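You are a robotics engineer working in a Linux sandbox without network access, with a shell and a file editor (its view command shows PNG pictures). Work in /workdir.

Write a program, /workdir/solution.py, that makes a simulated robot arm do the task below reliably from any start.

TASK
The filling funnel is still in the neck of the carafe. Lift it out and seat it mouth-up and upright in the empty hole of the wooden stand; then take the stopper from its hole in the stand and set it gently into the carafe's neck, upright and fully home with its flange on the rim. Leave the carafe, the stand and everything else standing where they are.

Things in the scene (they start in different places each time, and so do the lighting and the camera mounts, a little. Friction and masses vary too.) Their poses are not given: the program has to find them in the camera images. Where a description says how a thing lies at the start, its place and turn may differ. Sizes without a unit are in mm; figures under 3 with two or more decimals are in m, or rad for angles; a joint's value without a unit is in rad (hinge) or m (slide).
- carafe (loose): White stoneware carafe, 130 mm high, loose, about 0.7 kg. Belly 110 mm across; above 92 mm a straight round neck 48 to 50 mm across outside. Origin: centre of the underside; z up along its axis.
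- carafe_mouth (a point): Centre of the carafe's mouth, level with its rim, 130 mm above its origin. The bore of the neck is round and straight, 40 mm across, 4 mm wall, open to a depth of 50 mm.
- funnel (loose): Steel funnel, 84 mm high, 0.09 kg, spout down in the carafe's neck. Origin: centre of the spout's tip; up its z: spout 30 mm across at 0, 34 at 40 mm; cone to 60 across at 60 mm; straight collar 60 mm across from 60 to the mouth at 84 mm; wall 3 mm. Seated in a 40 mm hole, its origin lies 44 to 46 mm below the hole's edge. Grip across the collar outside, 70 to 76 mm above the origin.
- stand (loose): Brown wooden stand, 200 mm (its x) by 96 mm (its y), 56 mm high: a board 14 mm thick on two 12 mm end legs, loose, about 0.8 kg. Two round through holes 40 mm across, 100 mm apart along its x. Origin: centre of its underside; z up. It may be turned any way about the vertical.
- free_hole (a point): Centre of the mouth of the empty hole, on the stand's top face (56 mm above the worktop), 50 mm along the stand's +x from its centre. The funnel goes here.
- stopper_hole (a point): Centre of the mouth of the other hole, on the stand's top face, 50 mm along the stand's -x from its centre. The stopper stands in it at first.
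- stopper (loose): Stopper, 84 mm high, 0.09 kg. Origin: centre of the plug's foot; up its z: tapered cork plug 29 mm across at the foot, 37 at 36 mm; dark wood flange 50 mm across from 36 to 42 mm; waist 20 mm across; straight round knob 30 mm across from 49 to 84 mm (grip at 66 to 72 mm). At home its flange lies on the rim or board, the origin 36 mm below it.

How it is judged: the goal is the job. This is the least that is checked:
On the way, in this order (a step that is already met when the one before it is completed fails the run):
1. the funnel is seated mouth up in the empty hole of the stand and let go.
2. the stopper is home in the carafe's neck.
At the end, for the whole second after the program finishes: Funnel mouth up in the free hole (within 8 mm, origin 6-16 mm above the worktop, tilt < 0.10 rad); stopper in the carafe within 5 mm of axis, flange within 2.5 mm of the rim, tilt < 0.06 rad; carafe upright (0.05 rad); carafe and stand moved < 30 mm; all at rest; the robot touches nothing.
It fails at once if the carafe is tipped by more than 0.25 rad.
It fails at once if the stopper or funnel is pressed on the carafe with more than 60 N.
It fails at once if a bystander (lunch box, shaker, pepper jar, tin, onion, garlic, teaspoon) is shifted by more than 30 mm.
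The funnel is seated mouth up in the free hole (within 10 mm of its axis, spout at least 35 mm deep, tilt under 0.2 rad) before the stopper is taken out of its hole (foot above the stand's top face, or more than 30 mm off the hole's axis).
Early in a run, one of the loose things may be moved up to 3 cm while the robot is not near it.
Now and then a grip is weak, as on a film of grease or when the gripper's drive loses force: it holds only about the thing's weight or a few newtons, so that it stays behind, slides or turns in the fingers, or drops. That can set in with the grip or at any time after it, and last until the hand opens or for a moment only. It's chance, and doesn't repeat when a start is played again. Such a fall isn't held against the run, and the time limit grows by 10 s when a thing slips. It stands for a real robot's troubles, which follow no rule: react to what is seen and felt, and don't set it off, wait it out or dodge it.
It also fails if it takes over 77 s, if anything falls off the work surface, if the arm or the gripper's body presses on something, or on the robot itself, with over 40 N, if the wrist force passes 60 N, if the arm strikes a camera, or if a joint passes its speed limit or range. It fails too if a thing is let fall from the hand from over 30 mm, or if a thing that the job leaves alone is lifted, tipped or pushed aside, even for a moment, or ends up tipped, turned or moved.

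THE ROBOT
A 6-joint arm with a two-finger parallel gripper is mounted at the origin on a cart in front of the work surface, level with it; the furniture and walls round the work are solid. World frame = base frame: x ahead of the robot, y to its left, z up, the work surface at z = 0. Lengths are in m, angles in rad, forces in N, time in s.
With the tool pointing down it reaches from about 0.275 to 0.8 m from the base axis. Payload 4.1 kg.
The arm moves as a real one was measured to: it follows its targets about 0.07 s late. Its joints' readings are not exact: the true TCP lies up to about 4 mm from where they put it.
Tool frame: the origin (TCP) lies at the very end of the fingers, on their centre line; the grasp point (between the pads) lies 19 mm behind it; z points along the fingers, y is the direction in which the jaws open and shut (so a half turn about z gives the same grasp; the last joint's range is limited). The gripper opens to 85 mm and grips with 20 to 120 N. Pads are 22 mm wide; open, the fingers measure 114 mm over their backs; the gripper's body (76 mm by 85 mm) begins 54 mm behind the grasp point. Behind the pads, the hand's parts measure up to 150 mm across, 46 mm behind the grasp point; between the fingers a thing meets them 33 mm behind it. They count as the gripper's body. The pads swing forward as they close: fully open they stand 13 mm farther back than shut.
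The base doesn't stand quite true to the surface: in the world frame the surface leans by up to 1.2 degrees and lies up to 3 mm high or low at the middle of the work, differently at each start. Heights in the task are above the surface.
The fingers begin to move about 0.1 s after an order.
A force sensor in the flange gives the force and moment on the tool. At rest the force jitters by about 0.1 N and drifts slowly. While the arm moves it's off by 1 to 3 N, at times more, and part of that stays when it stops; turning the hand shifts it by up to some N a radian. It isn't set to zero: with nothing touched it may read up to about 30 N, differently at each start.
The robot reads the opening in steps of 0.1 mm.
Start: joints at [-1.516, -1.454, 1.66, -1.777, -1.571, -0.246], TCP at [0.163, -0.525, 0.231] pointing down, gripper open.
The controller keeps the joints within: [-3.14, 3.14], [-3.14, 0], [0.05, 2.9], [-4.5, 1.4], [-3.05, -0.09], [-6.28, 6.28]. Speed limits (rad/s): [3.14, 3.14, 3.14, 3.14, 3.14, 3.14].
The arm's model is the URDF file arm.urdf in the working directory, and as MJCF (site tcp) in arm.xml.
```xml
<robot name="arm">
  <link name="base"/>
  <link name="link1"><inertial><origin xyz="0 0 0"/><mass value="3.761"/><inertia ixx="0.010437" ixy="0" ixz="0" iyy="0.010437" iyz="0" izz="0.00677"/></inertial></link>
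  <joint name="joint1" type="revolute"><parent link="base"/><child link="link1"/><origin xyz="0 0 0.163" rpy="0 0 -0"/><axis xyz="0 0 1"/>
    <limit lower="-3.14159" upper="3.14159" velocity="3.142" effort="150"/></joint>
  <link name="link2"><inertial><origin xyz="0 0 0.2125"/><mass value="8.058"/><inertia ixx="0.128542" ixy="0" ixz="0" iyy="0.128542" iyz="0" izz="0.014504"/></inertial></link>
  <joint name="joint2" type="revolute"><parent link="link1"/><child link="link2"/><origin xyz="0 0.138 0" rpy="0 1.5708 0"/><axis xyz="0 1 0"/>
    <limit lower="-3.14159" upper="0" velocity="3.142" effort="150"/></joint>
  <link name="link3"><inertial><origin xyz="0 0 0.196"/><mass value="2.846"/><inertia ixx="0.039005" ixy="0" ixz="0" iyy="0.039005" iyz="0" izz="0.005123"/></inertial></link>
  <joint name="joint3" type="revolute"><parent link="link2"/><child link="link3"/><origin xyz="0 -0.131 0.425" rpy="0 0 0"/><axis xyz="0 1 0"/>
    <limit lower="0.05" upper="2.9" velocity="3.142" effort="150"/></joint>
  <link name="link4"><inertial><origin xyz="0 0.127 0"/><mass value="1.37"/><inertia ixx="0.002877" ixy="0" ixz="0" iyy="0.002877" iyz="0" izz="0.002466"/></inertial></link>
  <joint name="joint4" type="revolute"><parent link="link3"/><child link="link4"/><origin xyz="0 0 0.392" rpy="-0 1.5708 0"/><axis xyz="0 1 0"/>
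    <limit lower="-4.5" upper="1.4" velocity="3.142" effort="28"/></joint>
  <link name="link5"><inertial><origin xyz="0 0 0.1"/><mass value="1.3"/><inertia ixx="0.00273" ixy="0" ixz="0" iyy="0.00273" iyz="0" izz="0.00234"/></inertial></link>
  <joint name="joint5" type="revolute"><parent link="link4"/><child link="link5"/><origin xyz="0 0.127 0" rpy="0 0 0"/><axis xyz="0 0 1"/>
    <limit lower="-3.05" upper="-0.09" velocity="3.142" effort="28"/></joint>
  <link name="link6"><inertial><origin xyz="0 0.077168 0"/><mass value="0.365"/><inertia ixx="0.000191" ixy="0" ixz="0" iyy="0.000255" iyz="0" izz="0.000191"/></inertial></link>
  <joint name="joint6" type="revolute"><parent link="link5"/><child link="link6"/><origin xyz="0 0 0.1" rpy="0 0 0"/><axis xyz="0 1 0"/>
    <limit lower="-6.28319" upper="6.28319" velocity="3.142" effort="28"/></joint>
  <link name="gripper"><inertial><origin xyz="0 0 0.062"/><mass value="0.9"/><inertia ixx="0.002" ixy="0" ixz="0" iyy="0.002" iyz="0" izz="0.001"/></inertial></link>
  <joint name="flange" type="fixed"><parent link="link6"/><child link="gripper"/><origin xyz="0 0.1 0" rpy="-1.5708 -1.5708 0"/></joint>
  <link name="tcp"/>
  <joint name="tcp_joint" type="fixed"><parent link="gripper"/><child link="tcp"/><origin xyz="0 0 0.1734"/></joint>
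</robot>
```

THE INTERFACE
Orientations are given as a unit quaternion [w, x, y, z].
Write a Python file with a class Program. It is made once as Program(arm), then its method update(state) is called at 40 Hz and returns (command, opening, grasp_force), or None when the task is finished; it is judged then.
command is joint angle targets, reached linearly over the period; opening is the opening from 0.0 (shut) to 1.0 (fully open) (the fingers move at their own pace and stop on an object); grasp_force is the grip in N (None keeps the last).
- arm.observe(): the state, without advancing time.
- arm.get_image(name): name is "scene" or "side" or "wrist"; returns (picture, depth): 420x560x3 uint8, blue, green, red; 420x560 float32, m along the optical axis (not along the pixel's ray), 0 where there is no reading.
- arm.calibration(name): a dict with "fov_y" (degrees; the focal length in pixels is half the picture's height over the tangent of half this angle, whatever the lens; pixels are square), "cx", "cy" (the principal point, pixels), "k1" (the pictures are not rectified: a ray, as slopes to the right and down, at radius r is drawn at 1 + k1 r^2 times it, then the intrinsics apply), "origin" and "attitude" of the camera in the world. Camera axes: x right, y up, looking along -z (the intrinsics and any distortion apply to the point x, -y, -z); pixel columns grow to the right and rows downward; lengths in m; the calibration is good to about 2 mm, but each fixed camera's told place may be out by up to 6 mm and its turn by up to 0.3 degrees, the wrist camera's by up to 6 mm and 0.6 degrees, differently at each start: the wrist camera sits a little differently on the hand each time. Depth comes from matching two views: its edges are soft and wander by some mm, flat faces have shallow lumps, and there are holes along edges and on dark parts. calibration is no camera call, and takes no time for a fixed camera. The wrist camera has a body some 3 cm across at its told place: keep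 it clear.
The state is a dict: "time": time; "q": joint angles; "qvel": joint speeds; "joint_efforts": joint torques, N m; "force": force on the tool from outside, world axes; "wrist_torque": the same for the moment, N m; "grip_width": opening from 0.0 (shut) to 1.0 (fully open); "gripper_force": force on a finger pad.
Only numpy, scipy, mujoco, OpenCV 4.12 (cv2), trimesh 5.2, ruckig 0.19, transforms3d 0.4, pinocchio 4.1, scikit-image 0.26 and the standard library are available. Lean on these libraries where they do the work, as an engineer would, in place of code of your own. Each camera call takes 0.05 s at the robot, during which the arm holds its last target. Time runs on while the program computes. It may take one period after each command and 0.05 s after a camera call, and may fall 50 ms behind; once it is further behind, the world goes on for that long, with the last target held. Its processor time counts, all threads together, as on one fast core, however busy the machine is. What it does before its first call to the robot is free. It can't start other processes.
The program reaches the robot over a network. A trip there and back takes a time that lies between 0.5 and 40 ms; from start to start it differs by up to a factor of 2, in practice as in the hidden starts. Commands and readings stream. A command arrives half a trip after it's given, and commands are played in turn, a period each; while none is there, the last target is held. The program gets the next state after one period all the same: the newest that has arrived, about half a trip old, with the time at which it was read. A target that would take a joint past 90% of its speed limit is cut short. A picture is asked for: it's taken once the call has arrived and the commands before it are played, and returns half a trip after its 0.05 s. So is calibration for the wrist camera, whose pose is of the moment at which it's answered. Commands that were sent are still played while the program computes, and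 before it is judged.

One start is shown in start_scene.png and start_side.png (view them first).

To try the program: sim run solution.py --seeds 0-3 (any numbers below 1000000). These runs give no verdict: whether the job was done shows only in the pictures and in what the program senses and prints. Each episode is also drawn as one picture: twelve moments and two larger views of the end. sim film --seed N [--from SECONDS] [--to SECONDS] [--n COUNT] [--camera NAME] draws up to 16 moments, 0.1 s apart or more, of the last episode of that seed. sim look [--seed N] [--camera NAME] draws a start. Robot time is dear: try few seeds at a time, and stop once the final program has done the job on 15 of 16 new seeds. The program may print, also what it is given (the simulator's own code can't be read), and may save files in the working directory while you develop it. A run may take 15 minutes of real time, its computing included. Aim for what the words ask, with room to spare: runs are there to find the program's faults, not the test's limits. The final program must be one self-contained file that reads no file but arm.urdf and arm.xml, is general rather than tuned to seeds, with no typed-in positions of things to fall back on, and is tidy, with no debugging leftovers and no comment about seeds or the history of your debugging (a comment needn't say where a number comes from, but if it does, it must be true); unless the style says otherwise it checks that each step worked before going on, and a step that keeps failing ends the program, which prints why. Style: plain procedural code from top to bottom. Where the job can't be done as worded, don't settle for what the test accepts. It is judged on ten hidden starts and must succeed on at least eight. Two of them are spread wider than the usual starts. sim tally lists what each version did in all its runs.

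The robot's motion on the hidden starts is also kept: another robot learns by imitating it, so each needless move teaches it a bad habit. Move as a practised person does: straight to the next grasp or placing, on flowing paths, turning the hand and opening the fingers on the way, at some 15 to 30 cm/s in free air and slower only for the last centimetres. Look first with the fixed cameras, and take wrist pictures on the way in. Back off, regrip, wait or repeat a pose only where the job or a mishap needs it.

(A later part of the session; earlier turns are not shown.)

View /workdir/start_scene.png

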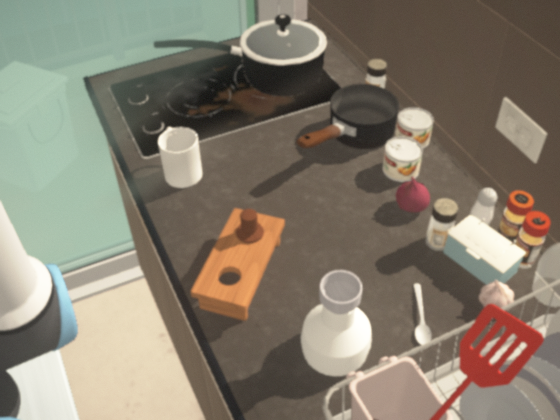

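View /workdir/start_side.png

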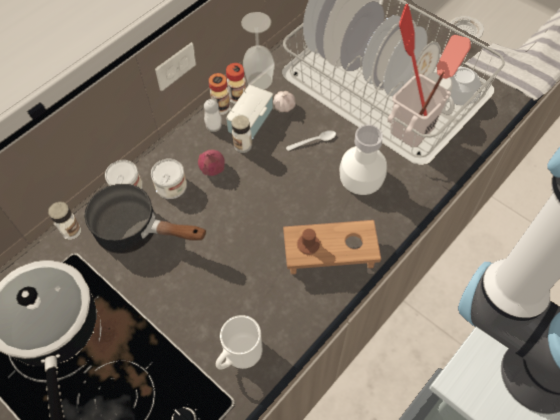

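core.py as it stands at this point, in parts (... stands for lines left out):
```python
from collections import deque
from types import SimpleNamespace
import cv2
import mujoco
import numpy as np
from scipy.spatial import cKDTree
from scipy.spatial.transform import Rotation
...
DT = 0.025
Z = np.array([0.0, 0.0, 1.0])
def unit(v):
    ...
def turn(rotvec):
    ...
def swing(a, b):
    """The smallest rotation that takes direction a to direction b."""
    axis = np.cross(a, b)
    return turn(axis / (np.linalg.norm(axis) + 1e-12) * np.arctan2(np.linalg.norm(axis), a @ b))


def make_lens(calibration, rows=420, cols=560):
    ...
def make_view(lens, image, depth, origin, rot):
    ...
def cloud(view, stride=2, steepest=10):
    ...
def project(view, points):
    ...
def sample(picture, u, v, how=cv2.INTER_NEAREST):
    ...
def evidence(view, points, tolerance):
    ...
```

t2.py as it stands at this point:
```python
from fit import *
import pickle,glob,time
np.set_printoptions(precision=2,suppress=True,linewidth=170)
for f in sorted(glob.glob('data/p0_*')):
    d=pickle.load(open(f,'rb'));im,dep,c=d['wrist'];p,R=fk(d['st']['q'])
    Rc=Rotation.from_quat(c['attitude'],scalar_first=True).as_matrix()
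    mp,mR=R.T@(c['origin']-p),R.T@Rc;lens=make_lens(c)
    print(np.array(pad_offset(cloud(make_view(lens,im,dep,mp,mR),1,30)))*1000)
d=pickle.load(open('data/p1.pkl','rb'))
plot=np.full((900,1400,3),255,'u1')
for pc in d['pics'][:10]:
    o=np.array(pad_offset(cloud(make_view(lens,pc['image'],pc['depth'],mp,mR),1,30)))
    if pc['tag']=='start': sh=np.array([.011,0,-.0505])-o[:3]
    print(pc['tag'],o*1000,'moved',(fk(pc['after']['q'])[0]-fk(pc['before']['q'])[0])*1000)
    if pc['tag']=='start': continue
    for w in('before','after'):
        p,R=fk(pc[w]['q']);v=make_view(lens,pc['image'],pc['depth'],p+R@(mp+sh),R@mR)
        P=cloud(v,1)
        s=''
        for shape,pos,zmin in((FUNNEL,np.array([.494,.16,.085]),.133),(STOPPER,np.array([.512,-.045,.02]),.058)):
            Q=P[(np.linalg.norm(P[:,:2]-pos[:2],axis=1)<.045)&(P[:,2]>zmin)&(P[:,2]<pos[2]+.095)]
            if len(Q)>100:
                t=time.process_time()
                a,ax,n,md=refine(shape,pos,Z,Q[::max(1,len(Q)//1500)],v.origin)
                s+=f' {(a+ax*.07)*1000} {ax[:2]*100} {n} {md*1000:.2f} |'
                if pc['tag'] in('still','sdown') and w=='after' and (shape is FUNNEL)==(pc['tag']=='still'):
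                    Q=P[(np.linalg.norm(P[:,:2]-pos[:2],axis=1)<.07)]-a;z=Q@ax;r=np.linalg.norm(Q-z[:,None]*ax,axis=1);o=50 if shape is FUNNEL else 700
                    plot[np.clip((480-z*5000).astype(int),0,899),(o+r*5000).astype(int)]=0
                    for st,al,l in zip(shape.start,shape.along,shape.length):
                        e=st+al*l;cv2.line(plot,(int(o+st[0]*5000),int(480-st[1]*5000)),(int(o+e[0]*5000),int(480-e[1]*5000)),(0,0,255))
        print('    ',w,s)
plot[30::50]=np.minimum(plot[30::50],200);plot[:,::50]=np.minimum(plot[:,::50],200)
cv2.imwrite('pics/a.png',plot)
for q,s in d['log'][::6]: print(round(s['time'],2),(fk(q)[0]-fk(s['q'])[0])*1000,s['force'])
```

```bash
cd /workdir; cat > solution.py <<'E'
"""Move the funnel from the carafe to the stand, then the stopper from the stand to the carafe.

The fixed cameras give the layout. On each approach one wrist picture is fitted with the known
shapes and corrects the last centimetres. The job itself is `run`, at the end of the file; it and
every function that moves the arm are generators that yield one command per control period.
"""
from collections import deque
from types import SimpleNamespace

import cv2
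import mujoco
import numpy as np
from scipy.spatial import cKDTree
from scipy.spatial.distance import cdist
from scipy.spatial.transform import Rotation

DT = 0.025
Z = np.array([0.0, 0.0, 1.0])
DOWN = np.diag([1.0, -1.0, -1.0])

# Speeds, m/s and rad/s.
CRUISE, NEAR, INSERT, LAND, SPIN = 0.27, 0.14, 0.06, 0.010, 1.3
SMOOTHING = np.convolve(np.ones(8), np.ones(9)) / 72

FULL_OPENING, GRASP_BACK, GRIP_FORCE = 0.085, 0.019, 25.0
PAD_HALF_WIDTH, OPEN_PAD_HEEL = 0.011, -0.0505
TOUCH_FORCE, BLOCKED_FORCE, BUMP_FORCE = 3.0, 9.0, 16.0

BOARD_TOP, BOARD_HALF, HOLE_OFFSET, HOLE_RADIUS = 0.056, np.array([0.100, 0.048]), 0.050, 0.020
RIM_HEIGHT = 0.130
HOVER = 0.055
MARGIN = 0.025
ATTEMPTS = 5


class Mishap(Exception):
    """A step went wrong in a way that another attempt may put right."""


class GiveUp(Exception):
    """The job cannot go on."""


# ---------------------------------------------------------------- geometry

def unit(vector):
    return vector / np.linalg.norm(vector)


def turn(rotvec):
    return cv2.Rodrigues(np.asarray(rotvec, float))[0]


def rotvec_between(first, second):
    return Rotation.from_matrix(second @ first.T).as_rotvec()


def angle_between(a, b):
    return np.arccos(np.clip(a @ b, -1, 1))


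def swing(a, b):
    """The smallest rotation that takes direction a to direction b."""
    axis = np.cross(a, b)
    return turn(axis / (np.linalg.norm(axis) + 1e-12) * angle_between(a, b))


def cylindrical(points, pos, axis):
    """Radius and height of points about an axis through pos."""
    height = (points - pos) @ axis
    return np.linalg.norm(points - pos - height[..., None] * axis, axis=-1), height


def thin(points, count):
    return points[::max(1, len(points) // count)]


def make_shape(outline_mm):
    """A body of revolution from its (radius, height) outline, with points spread over its skin."""
    corners = np.array(outline_mm) / 1000
    start, along = corners[:-1], np.diff(corners, axis=0)
    length = np.linalg.norm(along, axis=1)
    along = along / length[:, None]
    skin = []
    for first, direction, size in zip(start, along, length):
        rings = int(np.ceil(size / 0.008))
        for r, z in first + np.outer((np.arange(rings) + 0.5) * size / rings, direction):
            around = np.linspace(0, 2 * np.pi, int(2 * np.pi * r / 0.008) + 1, endpoint=False)
            skin += [(r * np.cos(a), r * np.sin(a), z) for a in around]
    return SimpleNamespace(start=start, along=along, length=length, normal=along[:, ::-1] * [1, -1],
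                           radius=corners[:, 0].max(), top=corners[:, 1].max(), skin=np.array(skin))


def skin_at(shape, pos, axis):
    return pos + shape.skin @ swing(Z, axis).T


def inside(points, shape, pos, axis, slack):
    """Which points lie within a shape's outer profile, grown by slack."""
    r, z = cylindrical(points, pos, axis)
    close = (r < shape.radius + slack) & (z > -slack) & (z < shape.top + slack)
    t = np.clip((r[close, None] - shape.start[:, 0]) * shape.along[:, 0]
                + (z[close, None] - shape.start[:, 1]) * shape.along[:, 1], 0, shape.length)
    gap = np.hypot(r[close, None] - shape.start[:, 0] - t * shape.along[:, 0],
                   z[close, None] - shape.start[:, 1] - t * shape.along[:, 1])
    close[close] = gap.min(axis=1) < slack
    return close


FUNNEL = make_shape([(12, 0), (15, 0), (17, 40), (30, 60), (30, 84), (27, 84), (27, 60), (14, 40), (12, 0)])
STOPPER = make_shape([(0, 0), (14.5, 0), (18.5, 36), (25, 36), (25, 42), (10, 42), (10, 49), (15, 49),
                      (15, 84), (0, 84)])
CARAFE = make_shape([(55, 10), (55, 62), (25, 92), (24, 130), (20, 130), (20, 80)])


# ---------------------------------------------------------------- the arm

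def forward(bot, q):
    """Position and rotation of the TCP."""
    bot.data.qpos[:] = q
    mujoco.mj_kinematics(bot.model, bot.data)
    return bot.data.site_xpos[0].copy(), bot.data.site_xmat[0].reshape(3, 3).copy()


def inverse(bot, pos, rot, q):
    """Joint angles near q for a TCP pose, or None if there are none within the joints' ranges."""
    jacobian = np.zeros((6, 6))
    low, high = bot.model.jnt_range.T
    for _ in range(30):
        at, facing = forward(bot, q)
        error = np.r_[pos - at, rotvec_between(facing, rot)]
        if np.linalg.norm(error) < 1e-5:
            return q if np.all((q > low + 0.05) & (q < high - 0.05)) else None
        mujoco.mj_comPos(bot.model, bot.data)
        mujoco.mj_jacSite(bot.model, bot.data, jacobian[:3], jacobian[3:], 0)
        step = np.linalg.solve(jacobian.T @ jacobian + 1e-6 * np.eye(6), jacobian.T @ error)
        q = q + step / max(1.0, abs(step).max() / 0.5)
    return None


def pad_setback(width):
    """How far behind the TCP the pads end at this opening."""
    return 0.013 * (width / FULL_OPENING) ** 2.6


def hand_balls(bot, width):
    """Balls (x, y, z, radius) in the tool frame that stand for the fingers, the hand and its camera."""
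    y, tip = width / 2 + 0.007, -pad_setback(width)
    half = [(x, y, tip - z, 0.008) for x in (-0.004, 0.004) for z in (0.007, 0.020, 0.033)]
    half += [(0, y, tip - 0.048, 0.015), (0, 0.055, -0.078, 0.020), (0, 0.048, -0.105, 0.020),
             (-0.020, 0.024, -0.090, 0.020), (0.020, 0.024, -0.090, 0.020)]
    middle = [(0, 0, -0.115, 0.046), (0, 0, -0.155, 0.046), (0, 0, -0.200, 0.045),
              (*bot.mount[0], 0.025), (0.050, 0.007, -0.160, 0.022)]
    return np.array(half + [(x, -y, z, r) for x, y, z, r in half] + middle)


def robot_balls(bot, q, width):
    """World balls of the hand, of the wrist joints, and of the forearm and upper arm."""
    pos, rot = forward(bot, q)
    hand = hand_balls(bot, width)
    hand[:, :3] = pos + hand[:, :3] @ rot.T
    shoulder, elbow, *wrist = bot.data.xpos[2:7]
    upper_end = shoulder + 0.425 * bot.data.xmat[2].reshape(3, 3)[:, 2]
    links = np.vstack([np.linspace(elbow, wrist[0], 7), np.linspace(shoulder, upper_end, 7)])
    return hand, np.c_[wrist, np.full(3, 0.065)], np.c_[links, np.repeat([0.05, 0.07], 7)]


def grip_width(bot):
    return bot.state["grip_width"] * FULL_OPENING


# ---------------------------------------------------------------- pictures

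def make_lens(calibration, rows=420, cols=560):
    """Intrinsics, and each pixel's ray in the camera frame, scaled to unit depth."""
    f = rows / 2 / np.tan(np.radians(calibration["fov_y"]) / 2)
    f, cx, cy, k1 = np.float32([f, calibration["cx"], calibration["cy"], calibration["k1"]])
    x, y = np.meshgrid((np.arange(cols, dtype="f4") - cx) / f, (np.arange(rows, dtype="f4") - cy) / f)
    drawn, stretch = x * x + y * y, 1.0
    for _ in range(5):
        stretch = 1 + k1 * drawn / stretch**2
    return SimpleNamespace(f=f, cx=cx, cy=cy, k1=k1,
                           rays=np.stack([x / stretch, -y / stretch, -np.ones_like(x)], axis=-1))


def camera_pose(calibration):
    return calibration["origin"], Rotation.from_quat(np.roll(calibration["attitude"], -1)).as_matrix()


def make_view(lens, depth, origin, rot, steepest=10):
    """A depth picture with its pose and its points, less the soft fringe along depth edges."""
    box = np.ones((3, 3), np.uint8)
    depth = np.where(depth > 0, depth, cv2.medianBlur(depth, 3))
    step = (cv2.dilate(depth, box) - cv2.erode(depth, box))[::2, ::2]
    coarse = depth[::2, ::2]
    keep = (coarse > 0) & (step < steepest * coarse / lens.f)
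    points = (lens.rays[::2, ::2][keep] * coarse[keep][:, None]) @ rot.T + origin
    return SimpleNamespace(lens=lens, depth=depth, origin=origin, rot=rot, points=points)


def evidence(view, points, tolerance):
    """Per point: +1 if a surface is seen there, -1 if the view passes through, 0 if it is hidden."""
    local = (points.reshape(-1, 3) - view.origin) @ view.rot
    depth = np.maximum(-local[:, 2], 1e-3)
    x, y, lens = local[:, 0] / depth, -local[:, 1] / depth, view.lens
    scale = lens.f * (1 + lens.k1 * np.minimum(x * x + y * y, 1.0))
    col, row = np.rint(lens.cx + scale * x).astype(int), np.rint(lens.cy + scale * y).astype(int)
    rows, cols = view.depth.shape
    shown = (col >= 0) & (col < cols) & (row >= 0) & (row < rows)
    seen = np.where(shown, view.depth[row * shown, col * shown], 0)
    gap = np.where(seen > 0, seen - depth, -1.0)
    return ((abs(gap) < tolerance).astype("f4") - (gap >= tolerance)).reshape(points.shape[:-1])


def fit_surface(points):
    """The worktop as z = (x, y, 1) . plane, and its height in the middle of the part seen."""
    reach = np.hypot(points[:, 0], points[:, 1])
    near = thin(points[(abs(points[:, 2]) < 0.04) & (points[:, 0] > 0.275) & (reach < 0.8)], 5000)
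    if len(near) < 500:
        raise GiveUp("the worktop is not in view")
    terms = np.c_[near[:, :2], np.ones(len(near))]
    plane = np.array([0, 0, np.median(near[:, 2])])
    for tolerance in (0.015, 0.010, 0.007, 0.007):
        flat = abs(near[:, 2] - terms @ plane) < tolerance
        plane = np.linalg.lstsq(terms[flat], near[flat, 2], rcond=None)[0]
    return plane, near[flat, 2].mean()


def look_fixed(bot):
    """Both fixed cameras' views, their depth scaled to put the worktop at z = 0, and its plane."""
    views, planes = [], []
    for name in ("scene", "side"):
        depth = bot.arm.get_image(name)[1]
        lens, (origin, rot) = bot.fixed[name]
        plane, level = fit_surface(make_view(lens, depth, origin, rot).points)
        views.append(make_view(lens, depth * np.float32(origin[2] / (origin[2] - level)), origin, rot))
        planes.append(plane - Z * level)
    return views, np.mean(planes, axis=0)


def look_wrist(bot):
    """A wrist view. The picture is taken as the call arrives, so the joints are read just before."""
    state = bot.arm.observe()
    depth = bot.arm.get_image("wrist")[1]
    pos, rot = forward(bot, state["q"] + 0.003 * state["qvel"])
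    view = make_view(bot.lens, depth, pos + rot @ bot.mount[0], rot @ bot.mount[1])
    view.tool = pos, rot
    return view


def commonest(values):
    """The centre of the densest millimetre of some coordinates."""
    if len(values) < 5:
        raise GiveUp("the wrist camera does not show the finger pads")
    values = np.sort(values)
    counts = np.searchsorted(values, values + 0.0012) - np.arange(len(values))
    first = counts.argmax()
    return values[first:first + counts[first]].mean()


def calibrate_mount(bot):
    """Correct the wrist camera's place on the hand from the inner, side and rear faces of the open pads."""
    depth = bot.arm.get_image("wrist")[1]
    x, y, z = make_view(bot.lens, depth, *bot.mount, steepest=30).points.T
    blade = (z > -0.042) & (z < -0.015) & (abs(y) < 0.06)
    left, right = commonest(y[blade & (y > 0)]), commonest(y[blade & (y < 0)])
    depth_in_pad = np.maximum(y - left, right - y)
    pad = (depth_in_pad > 0.001) & (depth_in_pad < 0.0055)
    side = commonest(x[blade & pad])
    heel = commonest(z[pad & (abs(x - side + 0.0035) < 0.0025) & (abs(z - OPEN_PAD_HEEL) < 0.009)])
    bot.mount = bot.mount[0] + [PAD_HALF_WIDTH - side, -(left + right) / 2, OPEN_PAD_HEEL - heel], bot.mount[1]


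# ---------------------------------------------------------------- fitting shapes

def misfit(shape, pos, axis, points, eye):
    """For each point: signed offset, distance and normal of the nearest face turned towards the eye."""
    z = (points - pos) @ axis
    outward = points - pos - z[:, None] * axis
    r = np.linalg.norm(outward, axis=1) + 1e-9
    outward /= r[:, None]
    sight = eye - points
    facing = np.c_[(sight * outward).sum(axis=1), sight @ axis] @ shape.normal.T > 0
    dr, dz = r[:, None] - shape.start[:, 0], z[:, None] - shape.start[:, 1]
    t = dr * shape.along[:, 0] + dz * shape.along[:, 1]
    offset = dr * shape.normal[:, 0] + dz * shape.normal[:, 1]
    distance = np.where(facing, np.hypot(offset, t - np.clip(t, 0, shape.length)), 1.0)
    each, face = np.arange(len(points)), distance.argmin(axis=1)
    normal = shape.normal[face, :1] * outward + shape.normal[face, 1:] * axis
    return offset[each, face], distance[each, face], normal


def refine(shape, pos, axis, points, eye, scales, tilt):
    """Robust Gauss-Newton fit, one step per scale. Returns the pose and how many points lie on it."""
    damping = np.diag([0.3] * 3 + [2e-4] * 3)
    for scale in scales:
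        offset, distance, normal = misfit(shape, pos, axis, points, eye)
        weight = 1 / (1 + (distance / scale) ** 2) ** 2
        pivot = pos + 0.7 * shape.top * axis
        rows = np.c_[normal, np.cross(points - pivot, normal) * tilt]
        step = np.linalg.solve(rows.T @ (rows * weight[:, None]) + damping, rows.T @ (weight * offset))
        axis = turn(step[3:]) @ axis
        pos = pivot + step[:3] - 0.7 * shape.top * axis
    return pos, axis, weight.sum()


def agreement(view, shape, pos, axis):
    """How many of a shape's skin points the view confirms, and how many it sees through."""
    votes = evidence(view, skin_at(shape, pos, axis), 0.004)
    return (votes > 0).sum(), (votes < 0).sum()


def fit_shape(view, shape, guesses, points, tilt):
    """The pose, grown from the best of the guesses, that the view bears out; None if there is none."""
    if len(points) < 40:
        return None
    few, best, best_score = thin(points, 120), None, -np.inf
    for pos, axis in guesses:
        pos, axis, _ = refine(shape, pos, axis, few, view.origin, (0.015, 0.010, 0.006, 0.004, 0.003), tilt)
        seen, through = agreement(view, shape, pos, axis)
        if seen - through > best_score:
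            best, best_score = (pos, axis), seen - through
    pos, axis, _ = refine(shape, *best, thin(points, 900), view.origin, [0.003] * 3 + [0.0015] * 7, tilt)
    seen, through = agreement(view, shape, pos, axis)
    return (pos, axis) if seen > 0.12 * len(shape.skin) and through < 0.45 * seen else None


def height_above(bot, points):
    return points[..., 2] - points[..., :2] @ bot.plane[:2] - bot.plane[2]


def on_surface(bot, xy, height):
    """The points at some height above the worktop over these places."""
    return np.concatenate([xy, (xy @ bot.plane[:2] + bot.plane[2] + height)[..., None]], axis=-1)


def off_robot(bot, points, slack):
    balls = np.vstack(robot_balls(bot, bot.state["q"], grip_width(bot)))
    return points[(cdist(points, balls[:, :3]) > balls[:, 3] + slack).all(axis=1)]


def points_near(view, centre, reach):
    offset = view.points - centre
    return view.points[np.einsum("ij,ij->i", offset, offset) < reach**2]


# ---------------------------------------------------------------- the carafe and the stand

def find_carafe(bot, views):
    """The place where the fixed views best show the carafe with the funnel in its neck."""
    points = np.vstack([view.points for view in views])
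    height = height_above(bot, points)
    tall = points[(height > RIM_HEIGHT) & (height < 0.18) & (np.hypot(*points[:, :2].T) < 0.85) & (points[:, 0] > 0.25)]
    cells = np.unique(np.rint(tall[:, :2] / 0.015), axis=0)
    around = np.array([(i, j) for i in (-1, 0, 1) for j in (-1, 0, 1)])
    places = np.unique((cells[:, None] + around).reshape(-1, 2), axis=0) * 0.015
    model = np.vstack([CARAFE.skin[::9], FUNNEL.skin[::9] + (RIM_HEIGHT - 0.045) * Z]) @ swing(Z, bot.up).T
    for spacing in (0.005, 0.002, 0):
        if not len(places):
            raise GiveUp("the carafe is not in view")
        feet = on_surface(bot, places, 0)
        score = sum(evidence(view, feet[:, None] + model, 0.010).mean(axis=1) for view in views)
        places = places[score.argmax()] + spacing * np.vstack([around, 2 * around])
    if score.max() < 0.25:
        raise GiveUp("nothing in view looks like the carafe with the funnel in it")
    return feet[score.argmax()]


def measure_carafe(bot, view):
    """Update the carafe's place from a wrist view and return the centre of its mouth."""
    points = points_near(view, bot.carafe + 0.08 * bot.up, 0.11)
    r, z = cylindrical(points, bot.carafe, bot.up)
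    points = points[(z > 0.066) & (z < RIM_HEIGHT + 0.008) & (r < 0.09)]
    pose = fit_shape(view, CARAFE, [(bot.carafe, bot.up)], points, tilt=False)
    if pose is None:
        raise Mishap("the wrist camera does not show the carafe")
    bot.carafe = pose[0]
    return bot.carafe + RIM_HEIGHT * bot.up


def stand_frame(bot, yaw):
    return swing(Z, bot.up) @ turn(yaw * Z)


def stand_point(bot, x):
    """The point on the board's centre line at x along it."""
    return bot.stand + x * stand_frame(bot, bot.stand_yaw)[:, 0]


def match_board(bot, views, low, high, yaws, cell):
    """Match the board's top, with its one open hole, at board height within a rectangle of the worktop."""
    places = np.stack(np.meshgrid(*(np.arange(a, b, cell) for a, b in zip(low, high))), axis=-1)
    grid = on_surface(bot, places, BOARD_TOP)
    votes = sum(evidence(view, grid, 0.012) for view in views) / len(views)
    steps = np.arange(-int(0.13 / cell), int(0.13 / cell) + 1) * cell
    u, v = np.meshgrid(steps, steps)
    best = (-1.0, None, None)
    for yaw in yaws:
        x, y = u * np.cos(yaw) + v * np.sin(yaw), v * np.cos(yaw) - u * np.sin(yaw)
        outside = np.maximum(abs(x) - BOARD_HALF[0], abs(y) - BOARD_HALF[1])
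        pattern = np.select([np.hypot(x - HOLE_OFFSET, y) < HOLE_RADIUS, np.hypot(x + HOLE_OFFSET, y) < 0.025,
                             outside < 0, outside < 0.016], [-1, 0, 1, -1]).astype("f4")
        score = cv2.filter2D(votes, -1, pattern / abs(pattern).sum(), borderType=cv2.BORDER_CONSTANT)
        if score.max() > best[0]:
            best = (score.max(), grid.reshape(-1, 3)[score.argmax()], yaw)
    return best


def find_stand(bot, views):
    score, centre, yaw = match_board(bot, views, (0.25, -0.55), (0.95, 0.55), np.radians(np.arange(0, 360, 10)), 0.005)
    if score < 0.35:
        raise GiveUp("nothing in view looks like the stand")
    return centre, yaw


def board_outline():
    """Points along the edges of the board and of its free hole, and the directions off the wood."""
    a, b = BOARD_HALF
    edges = [(x, s * b, 0, s) for s in (-1, 1) for x in np.linspace(-0.9 * a, 0.9 * a, 40)]
    edges += [(s * a, y, s, 0) for s in (-1, 1) for y in np.linspace(-0.8 * b, 0.8 * b, 20)]
    edges += [(HOLE_OFFSET + HOLE_RADIUS * np.cos(t), HOLE_RADIUS * np.sin(t), -np.cos(t), -np.sin(t))
              for t in np.linspace(0, 2 * np.pi, 60, endpoint=False)]
    edges = np.array(edges)
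    return np.c_[edges[:, :2], np.zeros(len(edges))], np.c_[edges[:, 2:], np.zeros(len(edges))]


def measure_stand(bot, view):
    """Update the stand's pose from a wrist view and return the centre of its free hole."""
    score, centre, yaw = match_board(bot, [view], bot.stand[:2] - 0.17, bot.stand[:2] + 0.17,
                                     bot.stand_yaw + np.linspace(-0.4, 0.4, 9), 0.004)
    if score < 0.2:
        raise Mishap("the wrist camera does not show the stand")
    local = (points_near(view, centre, 0.11) - centre) @ stand_frame(bot, yaw)
    top = local[(abs(local[:, :2]) < BOARD_HALF - 0.006).all(axis=1) & (abs(local[:, 2]) < 0.015), 2]
    centre = centre + np.median(top) * bot.up
    outline, outward = board_outline()
    tolerance = 0.004
    for reach in (0.010, 0.006, 0.005):
        frame = stand_frame(bot, yaw)
        edge, normal = centre + outline @ frame.T, outward @ frame.T
        votes = evidence(view, edge[:, None] + np.linspace(-reach, reach, 41)[:, None] * normal[:, None], tolerance)
        clear = (votes[:, 0] > 0) & (votes[:, -1] < 0) & ((votes == 0).sum(axis=1) * reach / 20 < 0.003)
        if clear.sum() < 25:
            raise Mishap("the wrist camera shows too little of the stand's edges")
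        sight = (view.origin - edge) / np.linalg.norm(view.origin - edge, axis=1)[:, None]
        side_face = tolerance * np.maximum((sight * normal).sum(axis=1), 0)
        offset = (votes.sum(axis=1) * reach / 40 - side_face)[clear]
        rows = np.c_[normal[:, :2], np.cross(edge - centre, normal)[:, 2], np.ones(len(edge))][clear]
        weight = 1 / (1 + (4 * offset / reach) ** 2)
        step = np.linalg.solve(rows.T @ (rows * weight[:, None]) + np.diag([0.1, 0.1, 1e-4, 3]),
                               rows.T @ (weight * offset))
        centre, yaw = centre + np.r_[step[:2], step[:2] @ bot.plane[:2]], yaw + step[2]
    shift = centre - bot.stand
    bot.stand, bot.stand_yaw = centre, yaw
    if not bot.stopper.taken:
        bot.stopper.pos = stand_point(bot, -HOLE_OFFSET) - bot.stopper.sunk * bot.up
    return stand_point(bot, HOLE_OFFSET)


def on_fixtures(bot, points, slack):
    """Which points belong to the stand or the carafe."""
    local = (points - bot.stand) @ stand_frame(bot, bot.stand_yaw)
    stand = (abs(local[:, :2]) < BOARD_HALF + slack).all(axis=1) & (local[:, 2] < slack)
    return stand | inside(points, CARAFE, bot.carafe, bot.up, slack)


# ---------------------------------------------------------------- the funnel and the stopper

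def measure_resting(bot, view, thing, reach):
    """The pose of a thing that stands or lies within reach of where it is thought to be, or None."""
    shape, upright = thing.shape, angle_between(thing.axis, bot.up) < 0.02
    points = points_near(view, thing.pos + 0.6 * shape.top * thing.axis, 0.055 + reach)
    if upright:
        points = points[(points - thing.pos) @ bot.up > thing.sunk + 0.005]
    else:
        points = points[(height_above(bot, points) > 0.006) & ~on_fixtures(bot, points, 0.003)]
    points = off_robot(bot, thin(points, 2000), 0.003)
    shifts = [(0, 0, 0)] + [(0.6 * reach * np.cos(a), 0.6 * reach * np.sin(a), 0) for a in np.arange(6) * np.pi / 3]
    pose = fit_shape(view, shape, [(thing.pos + shift, thing.axis) for shift in shifts], points, tilt=not upright)
    if pose is None:
        return None
    pos, axis, _ = refine(shape, *pose, thin(points, 600), view.origin, [0.003] * 3 + [0.0015] * 5, tilt=True)
    return pose if angle_between(axis, pose[1]) < 0.08 else (pos, axis)


def measure_held(bot, view, thing):
    """Update the pose of the thing in the tool frame; returns how far its tip has moved."""
    at, rot = view.tool
    pos, axis = thing.in_hand
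    points = points_near(view, at, 0.12)
    x, y, z = ((points - at) @ rot).T
    between = (abs(y) < thing.width / 2 - 0.002) & (z > -0.048)
    points = points[(between | (z > 0.003) & (abs(y) < thing.shape.radius + 0.003)) & ~on_fixtures(bot, points, 0.005)]
    pose = fit_shape(view, thing.shape, [(at + rot @ pos, rot @ axis)], points, tilt=True)
    if pose is None or np.linalg.norm(rot.T @ (pose[0] - at) - pos) > 0.006:
        grip = pos + thing.grip * axis
        leaned = [turn([0, lean, 0]) @ axis for lean in (0, -0.4, 0.4, -0.9, 0.9)]
        guesses = [(at + rot @ (grip + slide * Z - thing.grip * way), rot @ way)
                   for slide in (0, 0.012, 0.024) for way in leaned]
        pose = fit_shape(view, thing.shape, guesses, points, tilt=True)
    if pose is None:
        raise Mishap(f"the wrist camera does not show the {thing.name} in the hand")
    if angle_between(pose[1], rot @ axis) < 0.05:
        start = pose[0] + thing.grip * (pose[1] - rot @ axis)
        pose = refine(thing.shape, start, rot @ axis, thin(points, 900), view.origin, [0.0015] * 3, tilt=False)
    thing.in_hand = rot.T @ (pose[0] - at), rot.T @ pose[1]
    return np.linalg.norm(thing.in_hand[0] - pos)


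def new_heaps(bot, views, thing):
    """Centres of the heaps of points that stand where the first look saw free space, nearest first."""
    points = np.vstack([view.points for view in views])
    height = height_above(bot, points)
    points = points[(height > 0.012) & (height < 0.22) & (np.hypot(*points[:, :2].T) < 0.95)]
    before = np.array([evidence(view, points, 0.018) for view in bot.first_views])
    points = points[(before.min(axis=0) < 0) & (before.sum(axis=0) < 0)]
    other = bot.stopper if thing is bot.funnel else bot.funnel
    points = points[~on_fixtures(bot, points, 0.008) & ~inside(points, other.shape, other.pos, other.axis, 0.012)]
    points = off_robot(bot, points, 0.02)
    points = np.unique(np.rint(points / 0.005), axis=0) * 0.005
    heaps = []
    while len(points) and len(heaps) < 4:
        counts = cKDTree(points).query_ball_point(points, 0.03, return_length=True)
        if counts.max() < 20:
            break
        heap = np.linalg.norm(points - points[counts.argmax()], axis=1) < 0.06
        heaps.append(points[heap].mean(axis=0))
        points = points[~heap]
    return sorted(heaps, key=lambda heap: np.linalg.norm((heap - bot.goal[0])[:2]))


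def measure_anywhere(bot, view, thing):
    """The pose of a thing that may lie any way up anywhere in a wrist view, or None."""
    ways = [bot.up, -bot.up] + [turn(heading * Z) @ [np.cos(rise), 0, np.sin(rise)] for rise in (-0.25, 0.25, 0.9)
                                for heading in np.arange(10) * np.pi / 5]
    for heap in new_heaps(bot, [view], thing):
        points = points_near(view, heap, 0.07)
        points = off_robot(bot, points[(height_above(bot, points) > 0.006) & ~on_fixtures(bot, points, 0.003)], 0.003)
        middle = heap + 0.010 * unit(heap - view.origin)
        pose = fit_shape(view, thing.shape, [(middle - 0.048 * way, way) for way in ways], points, tilt=True)
        if pose is not None:
            return pose
    return None


# ---------------------------------------------------------------- planning

def map_scenery(bot, views):
    """Note, a point per centimetre, everything in view that the job leaves alone."""
    points = np.vstack([view.points for view in views])
    height = height_above(bot, points)
    points = points[(height > 0.015) & (height < 0.7) & (np.hypot(*points[:, :2].T) < 1.1)]
    cells = np.rint(points / 0.01).astype(int) + 200
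    _, first, count = np.unique(cells @ [1, 400, 160000], return_index=True, return_counts=True)
    points = points[first[count > 1]]
    mine = on_fixtures(bot, points, 0.018)
    for thing in (bot.funnel, bot.stopper):
        mine |= inside(points, thing.shape, thing.pos, thing.axis, 0.018)
    bot.scenery = off_robot(bot, points[~mine], 0.04)


def obstacles(bot, thing):
    """A search tree over all that must not be touched while this thing is handled."""
    other = bot.stopper if thing is bot.funnel else bot.funnel
    a, b = BOARD_HALF
    board = np.stack(np.meshgrid(np.linspace(-a, a, 26), np.linspace(-b, b, 13), [0, -0.014]), axis=-1).reshape(-1, 3)
    legs = np.stack(np.meshgrid([-a, a], np.linspace(-b, b, 13), [-0.025, -0.035, -0.045]), axis=-1).reshape(-1, 3)
    stand = bot.stand + np.vstack([board, legs]) @ stand_frame(bot, bot.stand_yaw).T
    return cKDTree(np.vstack([bot.scenery, stand, skin_at(CARAFE, bot.carafe, bot.up),
                              skin_at(other.shape, other.pos, other.axis)]), balanced_tree=False)


def crowding(bot, tree, poses, width, load=None):
    """A cost for coming near anything over a run of TCP poses, and the least gap left."""
    q, cost, least = bot.q, 0.0, MARGIN
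    for pos, rot in poses:
        q = inverse(bot, pos, rot, q)
        if q is None:
            return np.inf, -np.inf
        hand, wrist, links = robot_balls(bot, q, width)
        balls = np.vstack([hand, wrist, links[:7]])
        if load is not None:
            balls = np.vstack([balls, np.c_[pos + load[:, :3] @ rot.T, load[:, 3]]])
        gaps = np.r_[tree.query(balls[:, :3], distance_upper_bound=0.1)[0] - balls[:, 3],
                     (cdist(hand[:, :3], links[:, :3]) - hand[:, 3:] - links[:, 3]).min(),
                     (height_above(bot, balls[:, :3]) - balls[:, 3]).min() + 0.004]
        cost += (np.maximum(1 - gaps / MARGIN, 0) ** 3).sum()
        least = min(least, gaps.min())
    return cost + 1000 * max(0.002 - least, 0), least


def wrist_turn(bot, pos, rot):
    """The turn of the hand from now to a pose, beyond what swinging the arm there gives it."""
    at, facing = bot.goal
    swung = turn((np.arctan2(pos[1], pos[0]) - np.arctan2(at[1], at[0])) * Z) @ facing
    return np.arccos(np.clip((np.trace(swung.T @ rot) - 1) / 2, -1, 1))


def cheapest(options, crowding_of, what):
    """Of (effort, option) pairs, the option with the least effort plus crowding."""
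    best_cost, best, best_gap = np.inf, None, -np.inf
    for effort, option in sorted(options, key=lambda pair: pair[0]):
        if effort >= best_cost:
            break
        cost, gap = crowding_of(option)
        if effort + cost < best_cost:
            best_cost, best, best_gap = effort + cost, option, gap
    if best_gap < -0.002:
        raise GiveUp(f"there is no room to {what}")
    return best


def grasp_point(bot, thing, rot):
    """The TCP position that grips the thing at its grip height, drawn back if the pads would touch the worktop."""
    pos = thing.pos + thing.grip * thing.axis + GRASP_BACK * rot[:, 2]
    tips = pos - pad_setback(thing.width) * rot[:, 2]
    lowest = height_above(bot, tips) - PAD_HALF_WIDTH * abs(rot[2, 0]) - (thing.opening / 2 + 0.008) * abs(rot[2, 1])
    return pos - rot[:, 2] * max(0.005 - lowest, 0) / -rot[2, 2]


def choose_grasp(bot, thing, tree):
    """The hand's rotation: jaws square to the thing's axis, leaning only as much as is needed."""
    upright = angle_between(thing.axis, bot.up) < 0.05
    toward = -thing.axis if not upright else bot.goal[1][:, 0]
    base = swing(Z, thing.axis) @ turn(np.arctan2(toward[1], toward[0]) * Z)
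    options = []
    for spin in np.radians(np.arange(0, 360, 15)):
        for lean in np.radians([0] if upright else np.arange(-70, 71, 10)):
            rot = base @ turn(spin * Z) @ DOWN @ turn([0, lean, 0])
            slant = angle_between(-rot[:, 2], bot.up)
            if slant < 1.0 and abs(rot[2, 1]) < 0.4:
                effort = 2 * slant**2 + 2 * lean**2 + 6 * rot[2, 1] ** 2 + 0.3 * wrist_turn(bot, thing.pos, rot)
                options.append((effort, rot))
    if not options:
        raise GiveUp(f"the {thing.name} has landed upside down")

    def crowding_of(rot):
        pos = grasp_point(bot, thing, rot)
        return crowding(bot, tree, [(pos - back * rot[:, 2], rot) for back in (0.06, 0.025, 0)], thing.opening)

    return cheapest(options, crowding_of, f"grip the {thing.name}")


def choose_placing(bot, thing, tree, home):
    """The hand's rotation that holds the thing upright over its home."""
    pos, axis = thing.in_hand
    level = swing(bot.goal[1] @ axis, bot.up) @ bot.goal[1]
    rots = [turn(spin * bot.up) @ level for spin in np.radians(np.arange(0, 360, 10))]

    def crowding_of(rot):
        return crowding(bot, tree, [(home - rot @ pos, rot)], thing.opening)

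    return cheapest([(0.5 * wrist_turn(bot, home, rot), rot) for rot in rots], crowding_of, f"seat the {thing.name}")


def load_balls(thing):
    """Balls in the tool frame that stand for the thing held."""
    pos, axis = thing.in_hand
    return np.array([(*(pos + z * axis), r) for z, r in ((0.010, 0.018), (0.038, 0.025), (0.068, thing.width / 2 + 0.004))])


def plan_arc(bot, tree, pos, rot, width, load=None):
    """Poses along the flattest arc from the present goal that stays clear, turning on the way."""
    start, facing = bot.goal
    rotvec = rotvec_between(facing, rot)
    length = np.linalg.norm(pos - start)
    inward = -unit((start + pos) * [1, 1, 0])

    def arc(bulge, count):
        s = np.linspace(0, 1, count + 1)[1:]
        return [(start + k * (pos - start) + np.sin(np.pi * k) * bulge, turn(k * k * (3 - 2 * k) * rotvec) @ facing)
                for k in s]

    rises = [0.06 * length + extra for extra in (0, 0.02, 0.04, 0.07, 0.11, 0.16)]
    options = [(25 * np.hypot(rise, bow), rise * Z + bow * inward) for rise in rises for bow in (0, 0.04, 0.09)
               if rise == rises[0] or max(start[2], pos[2]) + rise < 0.40]
    checks = int(length / 0.04 + np.linalg.norm(rotvec) / 0.3) + 3
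    bulge = cheapest(options, lambda bulge: crowding(bot, tree, arc(bulge, checks)[:-1], width, load), "move the arm")
    return arc(bulge, 2 * checks)


# ---------------------------------------------------------------- moving

def tick(bot):
    """Command one period: the goals of the last 0.4 s are averaged, which rounds every corner."""
    bot.trail.append(np.c_[bot.goal[1], bot.goal[0]])
    mean = np.tensordot(SMOOTHING, np.array(bot.trail), 1)
    left, _, right = np.linalg.svd(mean[:, :3])
    q = inverse(bot, mean[:, 3], left @ right, bot.q)
    if q is None:
        raise GiveUp("the path leaves the arm's reach")
    bot.q = q
    bot.state = yield q, bot.opening / FULL_OPENING, GRIP_FORCE
    bot.forces.append(bot.state["force"])


def halt(bot):
    """Stop at once where the arm is."""
    bot.goal = forward(bot, bot.state["q"])
    bot.trail.extend([np.c_[bot.goal[1], bot.goal[0]]] * len(SMOOTHING))


def pause(bot, seconds):
    for _ in range(round(seconds / DT)):
        yield from tick(bot)


def usual_force(bot):
    """What the force sensor has been reading, leaving out the last moments."""
    return np.median(list(bot.forces)[:-4] or list(bot.forces), axis=0)


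def watch(bot, limit):
    """Raise a mishap if the hand has lost its load or has run into something."""
    if bot.held is not None and grip_width(bot) < bot.held.width - 0.008:
        raise Mishap(f"the {bot.held.name} slipped out of the fingers")
    if np.linalg.norm(bot.forces[-1] - usual_force(bot)) > limit:
        halt(bot)
        raise Mishap("the hand met something")


def follow(bot, poses, speeds, limit=BUMP_FORCE):
    """Lead the goal through some poses, each stretch at its speed."""
    poses = [bot.goal] + list(poses)
    places = np.array([pos for pos, _ in poses])
    rotvecs = [rotvec_between(a[1], b[1]) for a, b in zip(poses, poses[1:])]
    spans = np.maximum(np.linalg.norm(np.diff(places, axis=0), axis=1) / speeds, np.linalg.norm(rotvecs, axis=1) / SPIN)
    times = np.r_[0, np.cumsum(spans + 1e-6)]
    for now in np.linspace(0, times[-1], max(round(times[-1] / DT), 1) + 1)[1:]:
        i = min(np.searchsorted(times, now), len(spans)) - 1
        share = (now - times[i]) / (times[i + 1] - times[i])
        bot.goal = places[i] + share * (places[i + 1] - places[i]), turn(share * rotvecs[i]) @ poses[i][1]
        yield from tick(bot)
        watch(bot, limit)


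def move(bot, pos, rot, speed, limit=BUMP_FORCE):
    yield from follow(bot, [(pos, rot)], speed, limit)


def travel(bot, tree, pos, rot, load=None):
    """Cross free air on an arc, easing off over the last centimetres."""
    poses = plan_arc(bot, tree, pos, rot, bot.opening if load is None else grip_width(bot), load)
    left = np.array([np.linalg.norm(pos - place) for place, _ in poses])
    yield from follow(bot, poses, np.interp(left, [0, 0.05], [1.3 * NEAR, CRUISE]))


def close_on(bot, thing):
    """Shut the fingers and check that they stop at the thing's width."""
    bot.opening = 0.0
    widths = []
    for _ in range(60):
        yield from tick(bot)
        widths.append(grip_width(bot))
        if len(widths) > 8 and widths[-4] - widths[-1] < 0.0003 and widths[-1] < thing.opening - 0.006:
            break
    if abs(widths[-1] - thing.width) > 0.006:
        raise Mishap(f"the fingers closed to {1000 * widths[-1]:.0f} mm instead of on the {thing.name}")
    bot.held = thing


def let_go(bot, thing):
    """Open the fingers until they are well clear of the thing."""
    bot.held, bot.opening = None, thing.opening
    for _ in range(60):
        if grip_width(bot) > thing.width + 0.008:
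            return
        yield from tick(bot)
    raise GiveUp("the fingers do not open")


def land(bot, pos):
    """Creep down to pos, stopping at the first touch."""
    start, rot = bot.goal
    count = int(np.linalg.norm(pos - start) / LAND / DT) + 1
    for step in range(1, count + len(SMOOTHING)):
        bot.goal = start + (pos - start) * min(step / count, 1), rot
        yield from tick(bot)
        if (bot.forces[-1] - usual_force(bot)) @ bot.up > TOUCH_FORCE:
            break
    halt(bot)


# ---------------------------------------------------------------- the steps of the job

def pick(bot, thing):
    """Go to the thing, correct by a wrist picture on the way down, and grip it."""
    tree = obstacles(bot, thing)
    rot = choose_grasp(bot, thing, tree)
    gate = 0.040 if angle_between(thing.axis, -rot[:, 2]) < 0.3 else 0.055
    bot.opening = thing.opening
    pos = grasp_point(bot, thing, rot)
    if cylindrical(bot.goal[0], pos, rot[:, 2])[0] > 0.01 or angle_between(bot.goal[1][:, 0], rot[:, 0]) > 0.3:
        yield from travel(bot, tree, pos - (gate + 0.035) * rot[:, 2], rot)
    yield from move(bot, pos - (gate + 0.005) * rot[:, 2], rot, NEAR)
    for _ in range(3):
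        view = look_wrist(bot)
        pose = measure_resting(bot, view, thing, 0.04)
        if pose is None:
            raise Mishap(f"the {thing.name} is not where it was expected")
        if thing is bot.funnel and not thing.taken:
            bot.carafe = bot.carafe + pose[0] - thing.pos
        rot = swing(thing.axis, pose[1]) @ rot
        thing.pos, thing.axis = pose
        planned, pos = pos, grasp_point(bot, thing, rot)
        if cylindrical(planned, pos, rot[:, 2])[0] < 0.008:
            break
        yield from move(bot, pos - gate * rot[:, 2], rot, NEAR)
        yield from pause(bot, 0.15)
    yield from follow(bot, [(pos - back * rot[:, 2], rot) for back in (gate - 0.005, 0.012, 0)],
                      np.array([NEAR, 0.11, INSERT]), BLOCKED_FORCE)
    yield from pause(bot, 0.2)
    thing.taken = True
    yield from close_on(bot, thing)
    thing.in_hand = rot.T @ (thing.pos - pos), rot.T @ thing.axis


def lift(bot, thing):
    """Raise the thing clear of its hole, and see that it came along."""
    pos, rot = bot.goal
    upright = angle_between(thing.axis, bot.up) < 0.5
    way = thing.axis if upright else bot.up
    yield from follow(bot, [(pos + 0.010 * way, rot), (pos + (thing.sunk + 0.030) * way, rot)], np.array([0.08, 0.17]))
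    slid = measure_held(bot, look_wrist(bot), thing)


def seat(bot, thing):
    """Carry the thing over its hole, correct by a wrist picture on the way down, and set it in."""
    tree = obstacles(bot, thing)
    edge = thing.hole(bot)
    rot = choose_placing(bot, thing, tree, edge - thing.sunk * bot.up)
    yield from travel(bot, tree, edge + HOVER * bot.up - rot @ thing.in_hand[0], rot, load_balls(thing))
    pos = edge - rot @ thing.in_hand[0]
    yield from move(bot, pos + 0.022 * bot.up, rot, NEAR)
    for _ in range(3):
        view = look_wrist(bot)
        measure_held(bot, view, thing)
        edge = thing.measure_hole(bot, view)
        rot = swing(rot @ thing.in_hand[1], bot.up) @ rot
        planned, pos = pos, edge - rot @ thing.in_hand[0]
        if np.linalg.norm(planned - pos) < 0.008:
            break
        yield from move(bot, pos + 0.020 * bot.up, rot, NEAR)
        yield from pause(bot, 0.15)
    home = pos - thing.sunk * bot.up
    yield from follow(bot, [(pos + 0.012 * bot.up, rot), (home + 0.015 * bot.up, rot), (home + 0.004 * bot.up, rot)],
                      np.array([0.09, INSERT, 0.035]), BLOCKED_FORCE)
    yield from land(bot, home - 0.003 * bot.up)
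    thing.pos, thing.axis = edge - thing.sunk * bot.up, bot.up
    yield from let_go(bot, thing)


def withdraw(bot, distance):
    pos, rot = bot.goal
    yield from follow(bot, [(pos - 0.008 * rot[:, 2], rot), (pos - distance * rot[:, 2], rot)], np.array([0.08, 0.17]))


def is_home(bot, thing):
    r, z = cylindrical(thing.pos + thing.sunk * thing.axis, thing.hole(bot), bot.up)
    return r < 0.005 and abs(z) < thing.home_slack and angle_between(thing.axis, bot.up) < 0.08


def find_again(bot, thing):
    """Find where a lost thing has come to rest: under the hand, or else where the fixed cameras show a change."""
    heaps = None
    for _ in range(12):
        view = look_wrist(bot)
        pose = measure_resting(bot, view, thing, 0.02) or measure_anywhere(bot, view, thing)
        if pose is not None:
            moved = np.linalg.norm(pose[0] - thing.pos) + 0.05 * angle_between(pose[1], thing.axis)
            thing.pos, thing.axis = pose
            if moved < 0.004:
                return view
            yield from pause(bot, 0.3)
            continue
        if not heaps:
            yield from pause(bot, 0.4)
            heaps = new_heaps(bot, look_fixed(bot)[0], thing)
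        if not heaps:
            continue
        spot = heaps.pop(0)
        rot = turn(np.arctan2(spot[1], spot[0]) * Z) @ DOWN
        reach = np.linalg.norm(spot[:2])
        above = np.r_[spot[:2] * np.clip(reach - 0.03, 0.33, 0.72) / reach, 0.22]
        yield from travel(bot, obstacles(bot, thing), above, rot)
        yield from pause(bot, 0.4)
    raise GiveUp(f"the {thing.name} cannot be found at rest")


def transfer(bot, thing):
    """Bring one thing home, starting over from wherever it ends up after a mishap."""
    for _ in range(ATTEMPTS):
        try:
            if bot.held is None:
                yield from pick(bot, thing)
                yield from lift(bot, thing)
            yield from seat(bot, thing)
            yield from withdraw(bot, 0.06)
            pose = measure_resting(bot, look_wrist(bot), thing, 0.005)
            if pose is None:
                raise Mishap(f"the {thing.name} is not in its hole")
            thing.pos, thing.axis = pose
        except Mishap as mishap:
            print(f"{bot.state['time']:.1f} s: {mishap}")
            if bot.held is not None and grip_width(bot) > thing.width - 0.008:
                yield from move(bot, bot.goal[0] + 0.04 * bot.up, bot.goal[1], NEAR, 2 * BUMP_FORCE)
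                continue
            yield from let_go(bot, thing)
            view = yield from find_again(bot, thing)
        if is_home(bot, thing):
            print(f"{bot.state['time']:.1f} s: the {thing.name} is home")
            return
    raise GiveUp(f"the {thing.name} is not home after {ATTEMPTS} attempts")


def survey(bot):
    """Read the calibrations and find the worktop, the carafe, the stand and the scenery."""
    bot.fixed = {}
    for name in ("scene", "side"):
        calibration = bot.arm.calibration(name)
        bot.fixed[name] = make_lens(calibration), camera_pose(calibration)
    calibration = bot.arm.calibration("wrist")
    (origin, attitude), (pos, rot) = camera_pose(calibration), bot.goal
    bot.lens, bot.mount = make_lens(calibration), (rot.T @ (origin - pos), rot.T @ attitude)
    calibrate_mount(bot)
    bot.first_views, bot.plane = look_fixed(bot)
    bot.up = unit(np.r_[-bot.plane[:2], 1])
    bot.carafe = find_carafe(bot, bot.first_views)
    bot.stand, bot.stand_yaw = find_stand(bot, bot.first_views)
    bot.funnel = SimpleNamespace(
        name="funnel", shape=FUNNEL, grip=0.073, width=0.060, opening=0.085, sunk=0.0446, home_slack=0.004,
        hole=lambda bot: stand_point(bot, HOLE_OFFSET), measure_hole=measure_stand,
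        pos=bot.carafe + (RIM_HEIGHT - 0.0446) * bot.up, axis=bot.up, taken=False)
    bot.stopper = SimpleNamespace(
        name="stopper", shape=STOPPER, grip=0.069, width=0.030, opening=0.058, sunk=0.036, home_slack=0.0025,
        hole=lambda bot: bot.carafe + RIM_HEIGHT * bot.up, measure_hole=measure_carafe,
        pos=stand_point(bot, -HOLE_OFFSET) - 0.036 * bot.up, axis=bot.up, taken=False)
    map_scenery(bot, bot.first_views)


def run(arm):
    """The whole job."""
    model = mujoco.MjModel.from_xml_path("arm.xml")
    bot = SimpleNamespace(arm=arm, model=model, data=mujoco.MjData(model), opening=FULL_OPENING, held=None,
                          trail=deque(maxlen=len(SMOOTHING)), forces=deque(maxlen=16))
    bot.state = yield
    bot.q = np.array(bot.state["q"])
    halt(bot)
    try:
        survey(bot)
        yield from transfer(bot, bot.funnel)
        yield from transfer(bot, bot.stopper)
    except GiveUp as reason:
        print(f"Stopped: {reason}")
    yield from pause(bot, DT * len(SMOOTHING))


class Program:
    def __init__(self, arm):
        self.job = run(arm)
        next(self.job)

    def update(self, state):
        try:
            return self.job.send(state)
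        except StopIteration:
            return None
E
cat > dev_tail.py <<'E'

# ---- development logging (not part of the solution)
import pickle as _pk, time as _tm, os as _os, functools as _ft, inspect as _ins, traceback as _tb
np.set_printoptions(precision=1, suppress=True, linewidth=200)
_L = dict(pics=[], log=[], cal={}, calls=[])
class _Arm:
    def __init__(s, a): s.a = a
    def observe(s): return s.a.observe()
    def calibration(s, n):
        c = s.a.calibration(n); _L['cal'][n] = c; return c
    def get_image(s, n):
        st = s.a.observe(); r = s.a.get_image(n); _L['pics'].append(dict(name=n, st=st, image=r[0], depth=r[1])); return r
def _wrap(name):
    f = globals()[name]
    if _ins.isgeneratorfunction(f):
        def g(bot, *a, **k):
            _L['bot'] = bot; _L['calls'].append((bot.state['time'], name, None, 0, len(_L['pics'])))
            return (yield from f(bot, *a, **k))
    else:
        def g(bot, *a, **k):
            _L['bot'] = bot; t = _tm.process_time(); r = f(bot, *a, **k); extra = r
            if name == 'measure_held': extra = (r, a[1].in_hand)
            if name == 'calibrate_mount': extra = bot.mount[0]
            if name == 'plan_arc': extra = max(p[2] for p, _ in r)
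            _L['calls'].append((bot.state['time'], name, extra, _tm.process_time() - t, len(_L['pics']))); return r
    globals()[name] = g
for _n in 'calibrate_mount survey find_carafe find_stand measure_carafe measure_stand measure_resting measure_held measure_anywhere new_heaps choose_grasp choose_placing plan_arc pick lift seat land let_go close_on withdraw find_again'.split():
    if _n in globals(): _wrap(_n)
_P = Program
class Program(_P):
    def __init__(s, arm):
        s.tag = str(_tm.time_ns())[:13]; _P.__init__(s, _Arm(arm))
    def update(s, st):
        try: r = _P.update(s, st)
        except Exception: _tb.print_exc(); print(_tb.format_exc()); r = None
        r = _hook(st, r)
        _L['log'].append((st, r))
        if r is None:
            b = _L.pop('bot'); _L['mount'] = b.mount; _L['plane'] = b.plane
            _pk.dump(_L, open(f'/workdir/data/r_{s.tag}.pkl', 'wb')); print('log', s.tag)
        return r
def _hook(st, r): return r
E
cat > t3.py <<'E'
from solution import *
import pickle,glob,time
np.set_printoptions(precision=3,suppress=True,linewidth=170)
class A:
    def __init__(s,d): s.d=d
    def observe(s): return s.d['st']
    def calibration(s,n): return s.d[n][2]
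    def get_image(s,n): return s.d[n][:2]
def mk(d):
    model=mujoco.MjModel.from_xml_path("arm.xml")
    bot=SimpleNamespace(arm=A(d),model=model,data=mujoco.MjData(model),opening=FULL_OPENING,held=None,trail=deque(maxlen=16),forces=deque(maxlen=16),state=d['st'],q=d['st']['q'])
    halt(bot);survey(bot);return bot
if __name__=='__main__':
  for f in sorted(glob.glob('data/p0_*')):
    t=time.process_time();bot=mk(pickle.load(open(f,'rb')));t1=time.process_time()
    tree=obstacles(bot,bot.funnel);rot=choose_grasp(bot,bot.funnel,tree);pos=grasp_point(bot,bot.funnel,rot)
    arc=plan_arc(bot,tree,pos+.075*Z,rot,.085)
    print(bot.mount[0]*1000,bot.carafe,bot.stand,bot.stand_yaw,len(bot.scenery),t1-t,time.process_time()-t1,rot[:,0],arc[len(arc)//2][0],crowding(bot,tree,arc,.085),crowding(bot,tree,[(pos,rot)],.085))
  bot=mk(pickle.load(open(sorted(glob.glob('data/p0_*'))[0],'rb')))
  d=pickle.load(open('data/p1.pkl','rb'))
  for pc in d['pics'][1:10]:
    bot.arm.d=dict(st=pc['before'],wrist=(pc['image'],pc['depth']));bot.state=pc['before']
    t=time.process_time();v=look_wrist(bot);print(pc['tag'],round(time.process_time()-t,3))
    for n,fn in (('stand',lambda:measure_stand(bot,v)*1000),('carafe',lambda:measure_carafe(bot,v)*1000),('funnel',lambda:measure_resting(bot,v,bot.funnel,.04)),('stopper',lambda:measure_resting(bot,v,bot.stopper,.04))):
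        t=time.process_time()
        try: r=fn()
        except Mishap as e: r=e
        if isinstance(r,tuple): r=(r[0]*1000,r[1],agreement(v,getattr(bot,n).shape,*r))
        print('   ',n,r,round(time.process_time()-t,3), bot.stopper.pos*1000 if n=='stand' else '')
  print(len(FUNNEL.skin),len(STOPPER.skin),len(CARAFE.skin))
E
python t3.py
```

```text
Traceback (most recent call last):
  File "/workdir/t3.py", line 15, in <module>
    t=time.process_time();bot=mk(pickle.load(open(f,'rb')));t1=time.process_time()
                              ~~^^^^^^^^^^^^^^^^^^^^^^^^^^^
  File "/workdir/t3.py", line 12, in mk
    halt(bot);survey(bot);return bot
              ~~~~~~^^^^^
  File "/workdir/solution.py", line 928, in survey
    bot.carafe = find_carafe(bot, bot.first_views)
                 ~~~~~~~~~~~^^^^^^^^^^^^^^^^^^^^^^
  File "/workdir/solution.py", line 365, in find_carafe
    raise GiveUp("nothing in view looks like the carafe with the funnel in it")
solution.GiveUp: nothing in view looks like the carafe with the funnel in it
```

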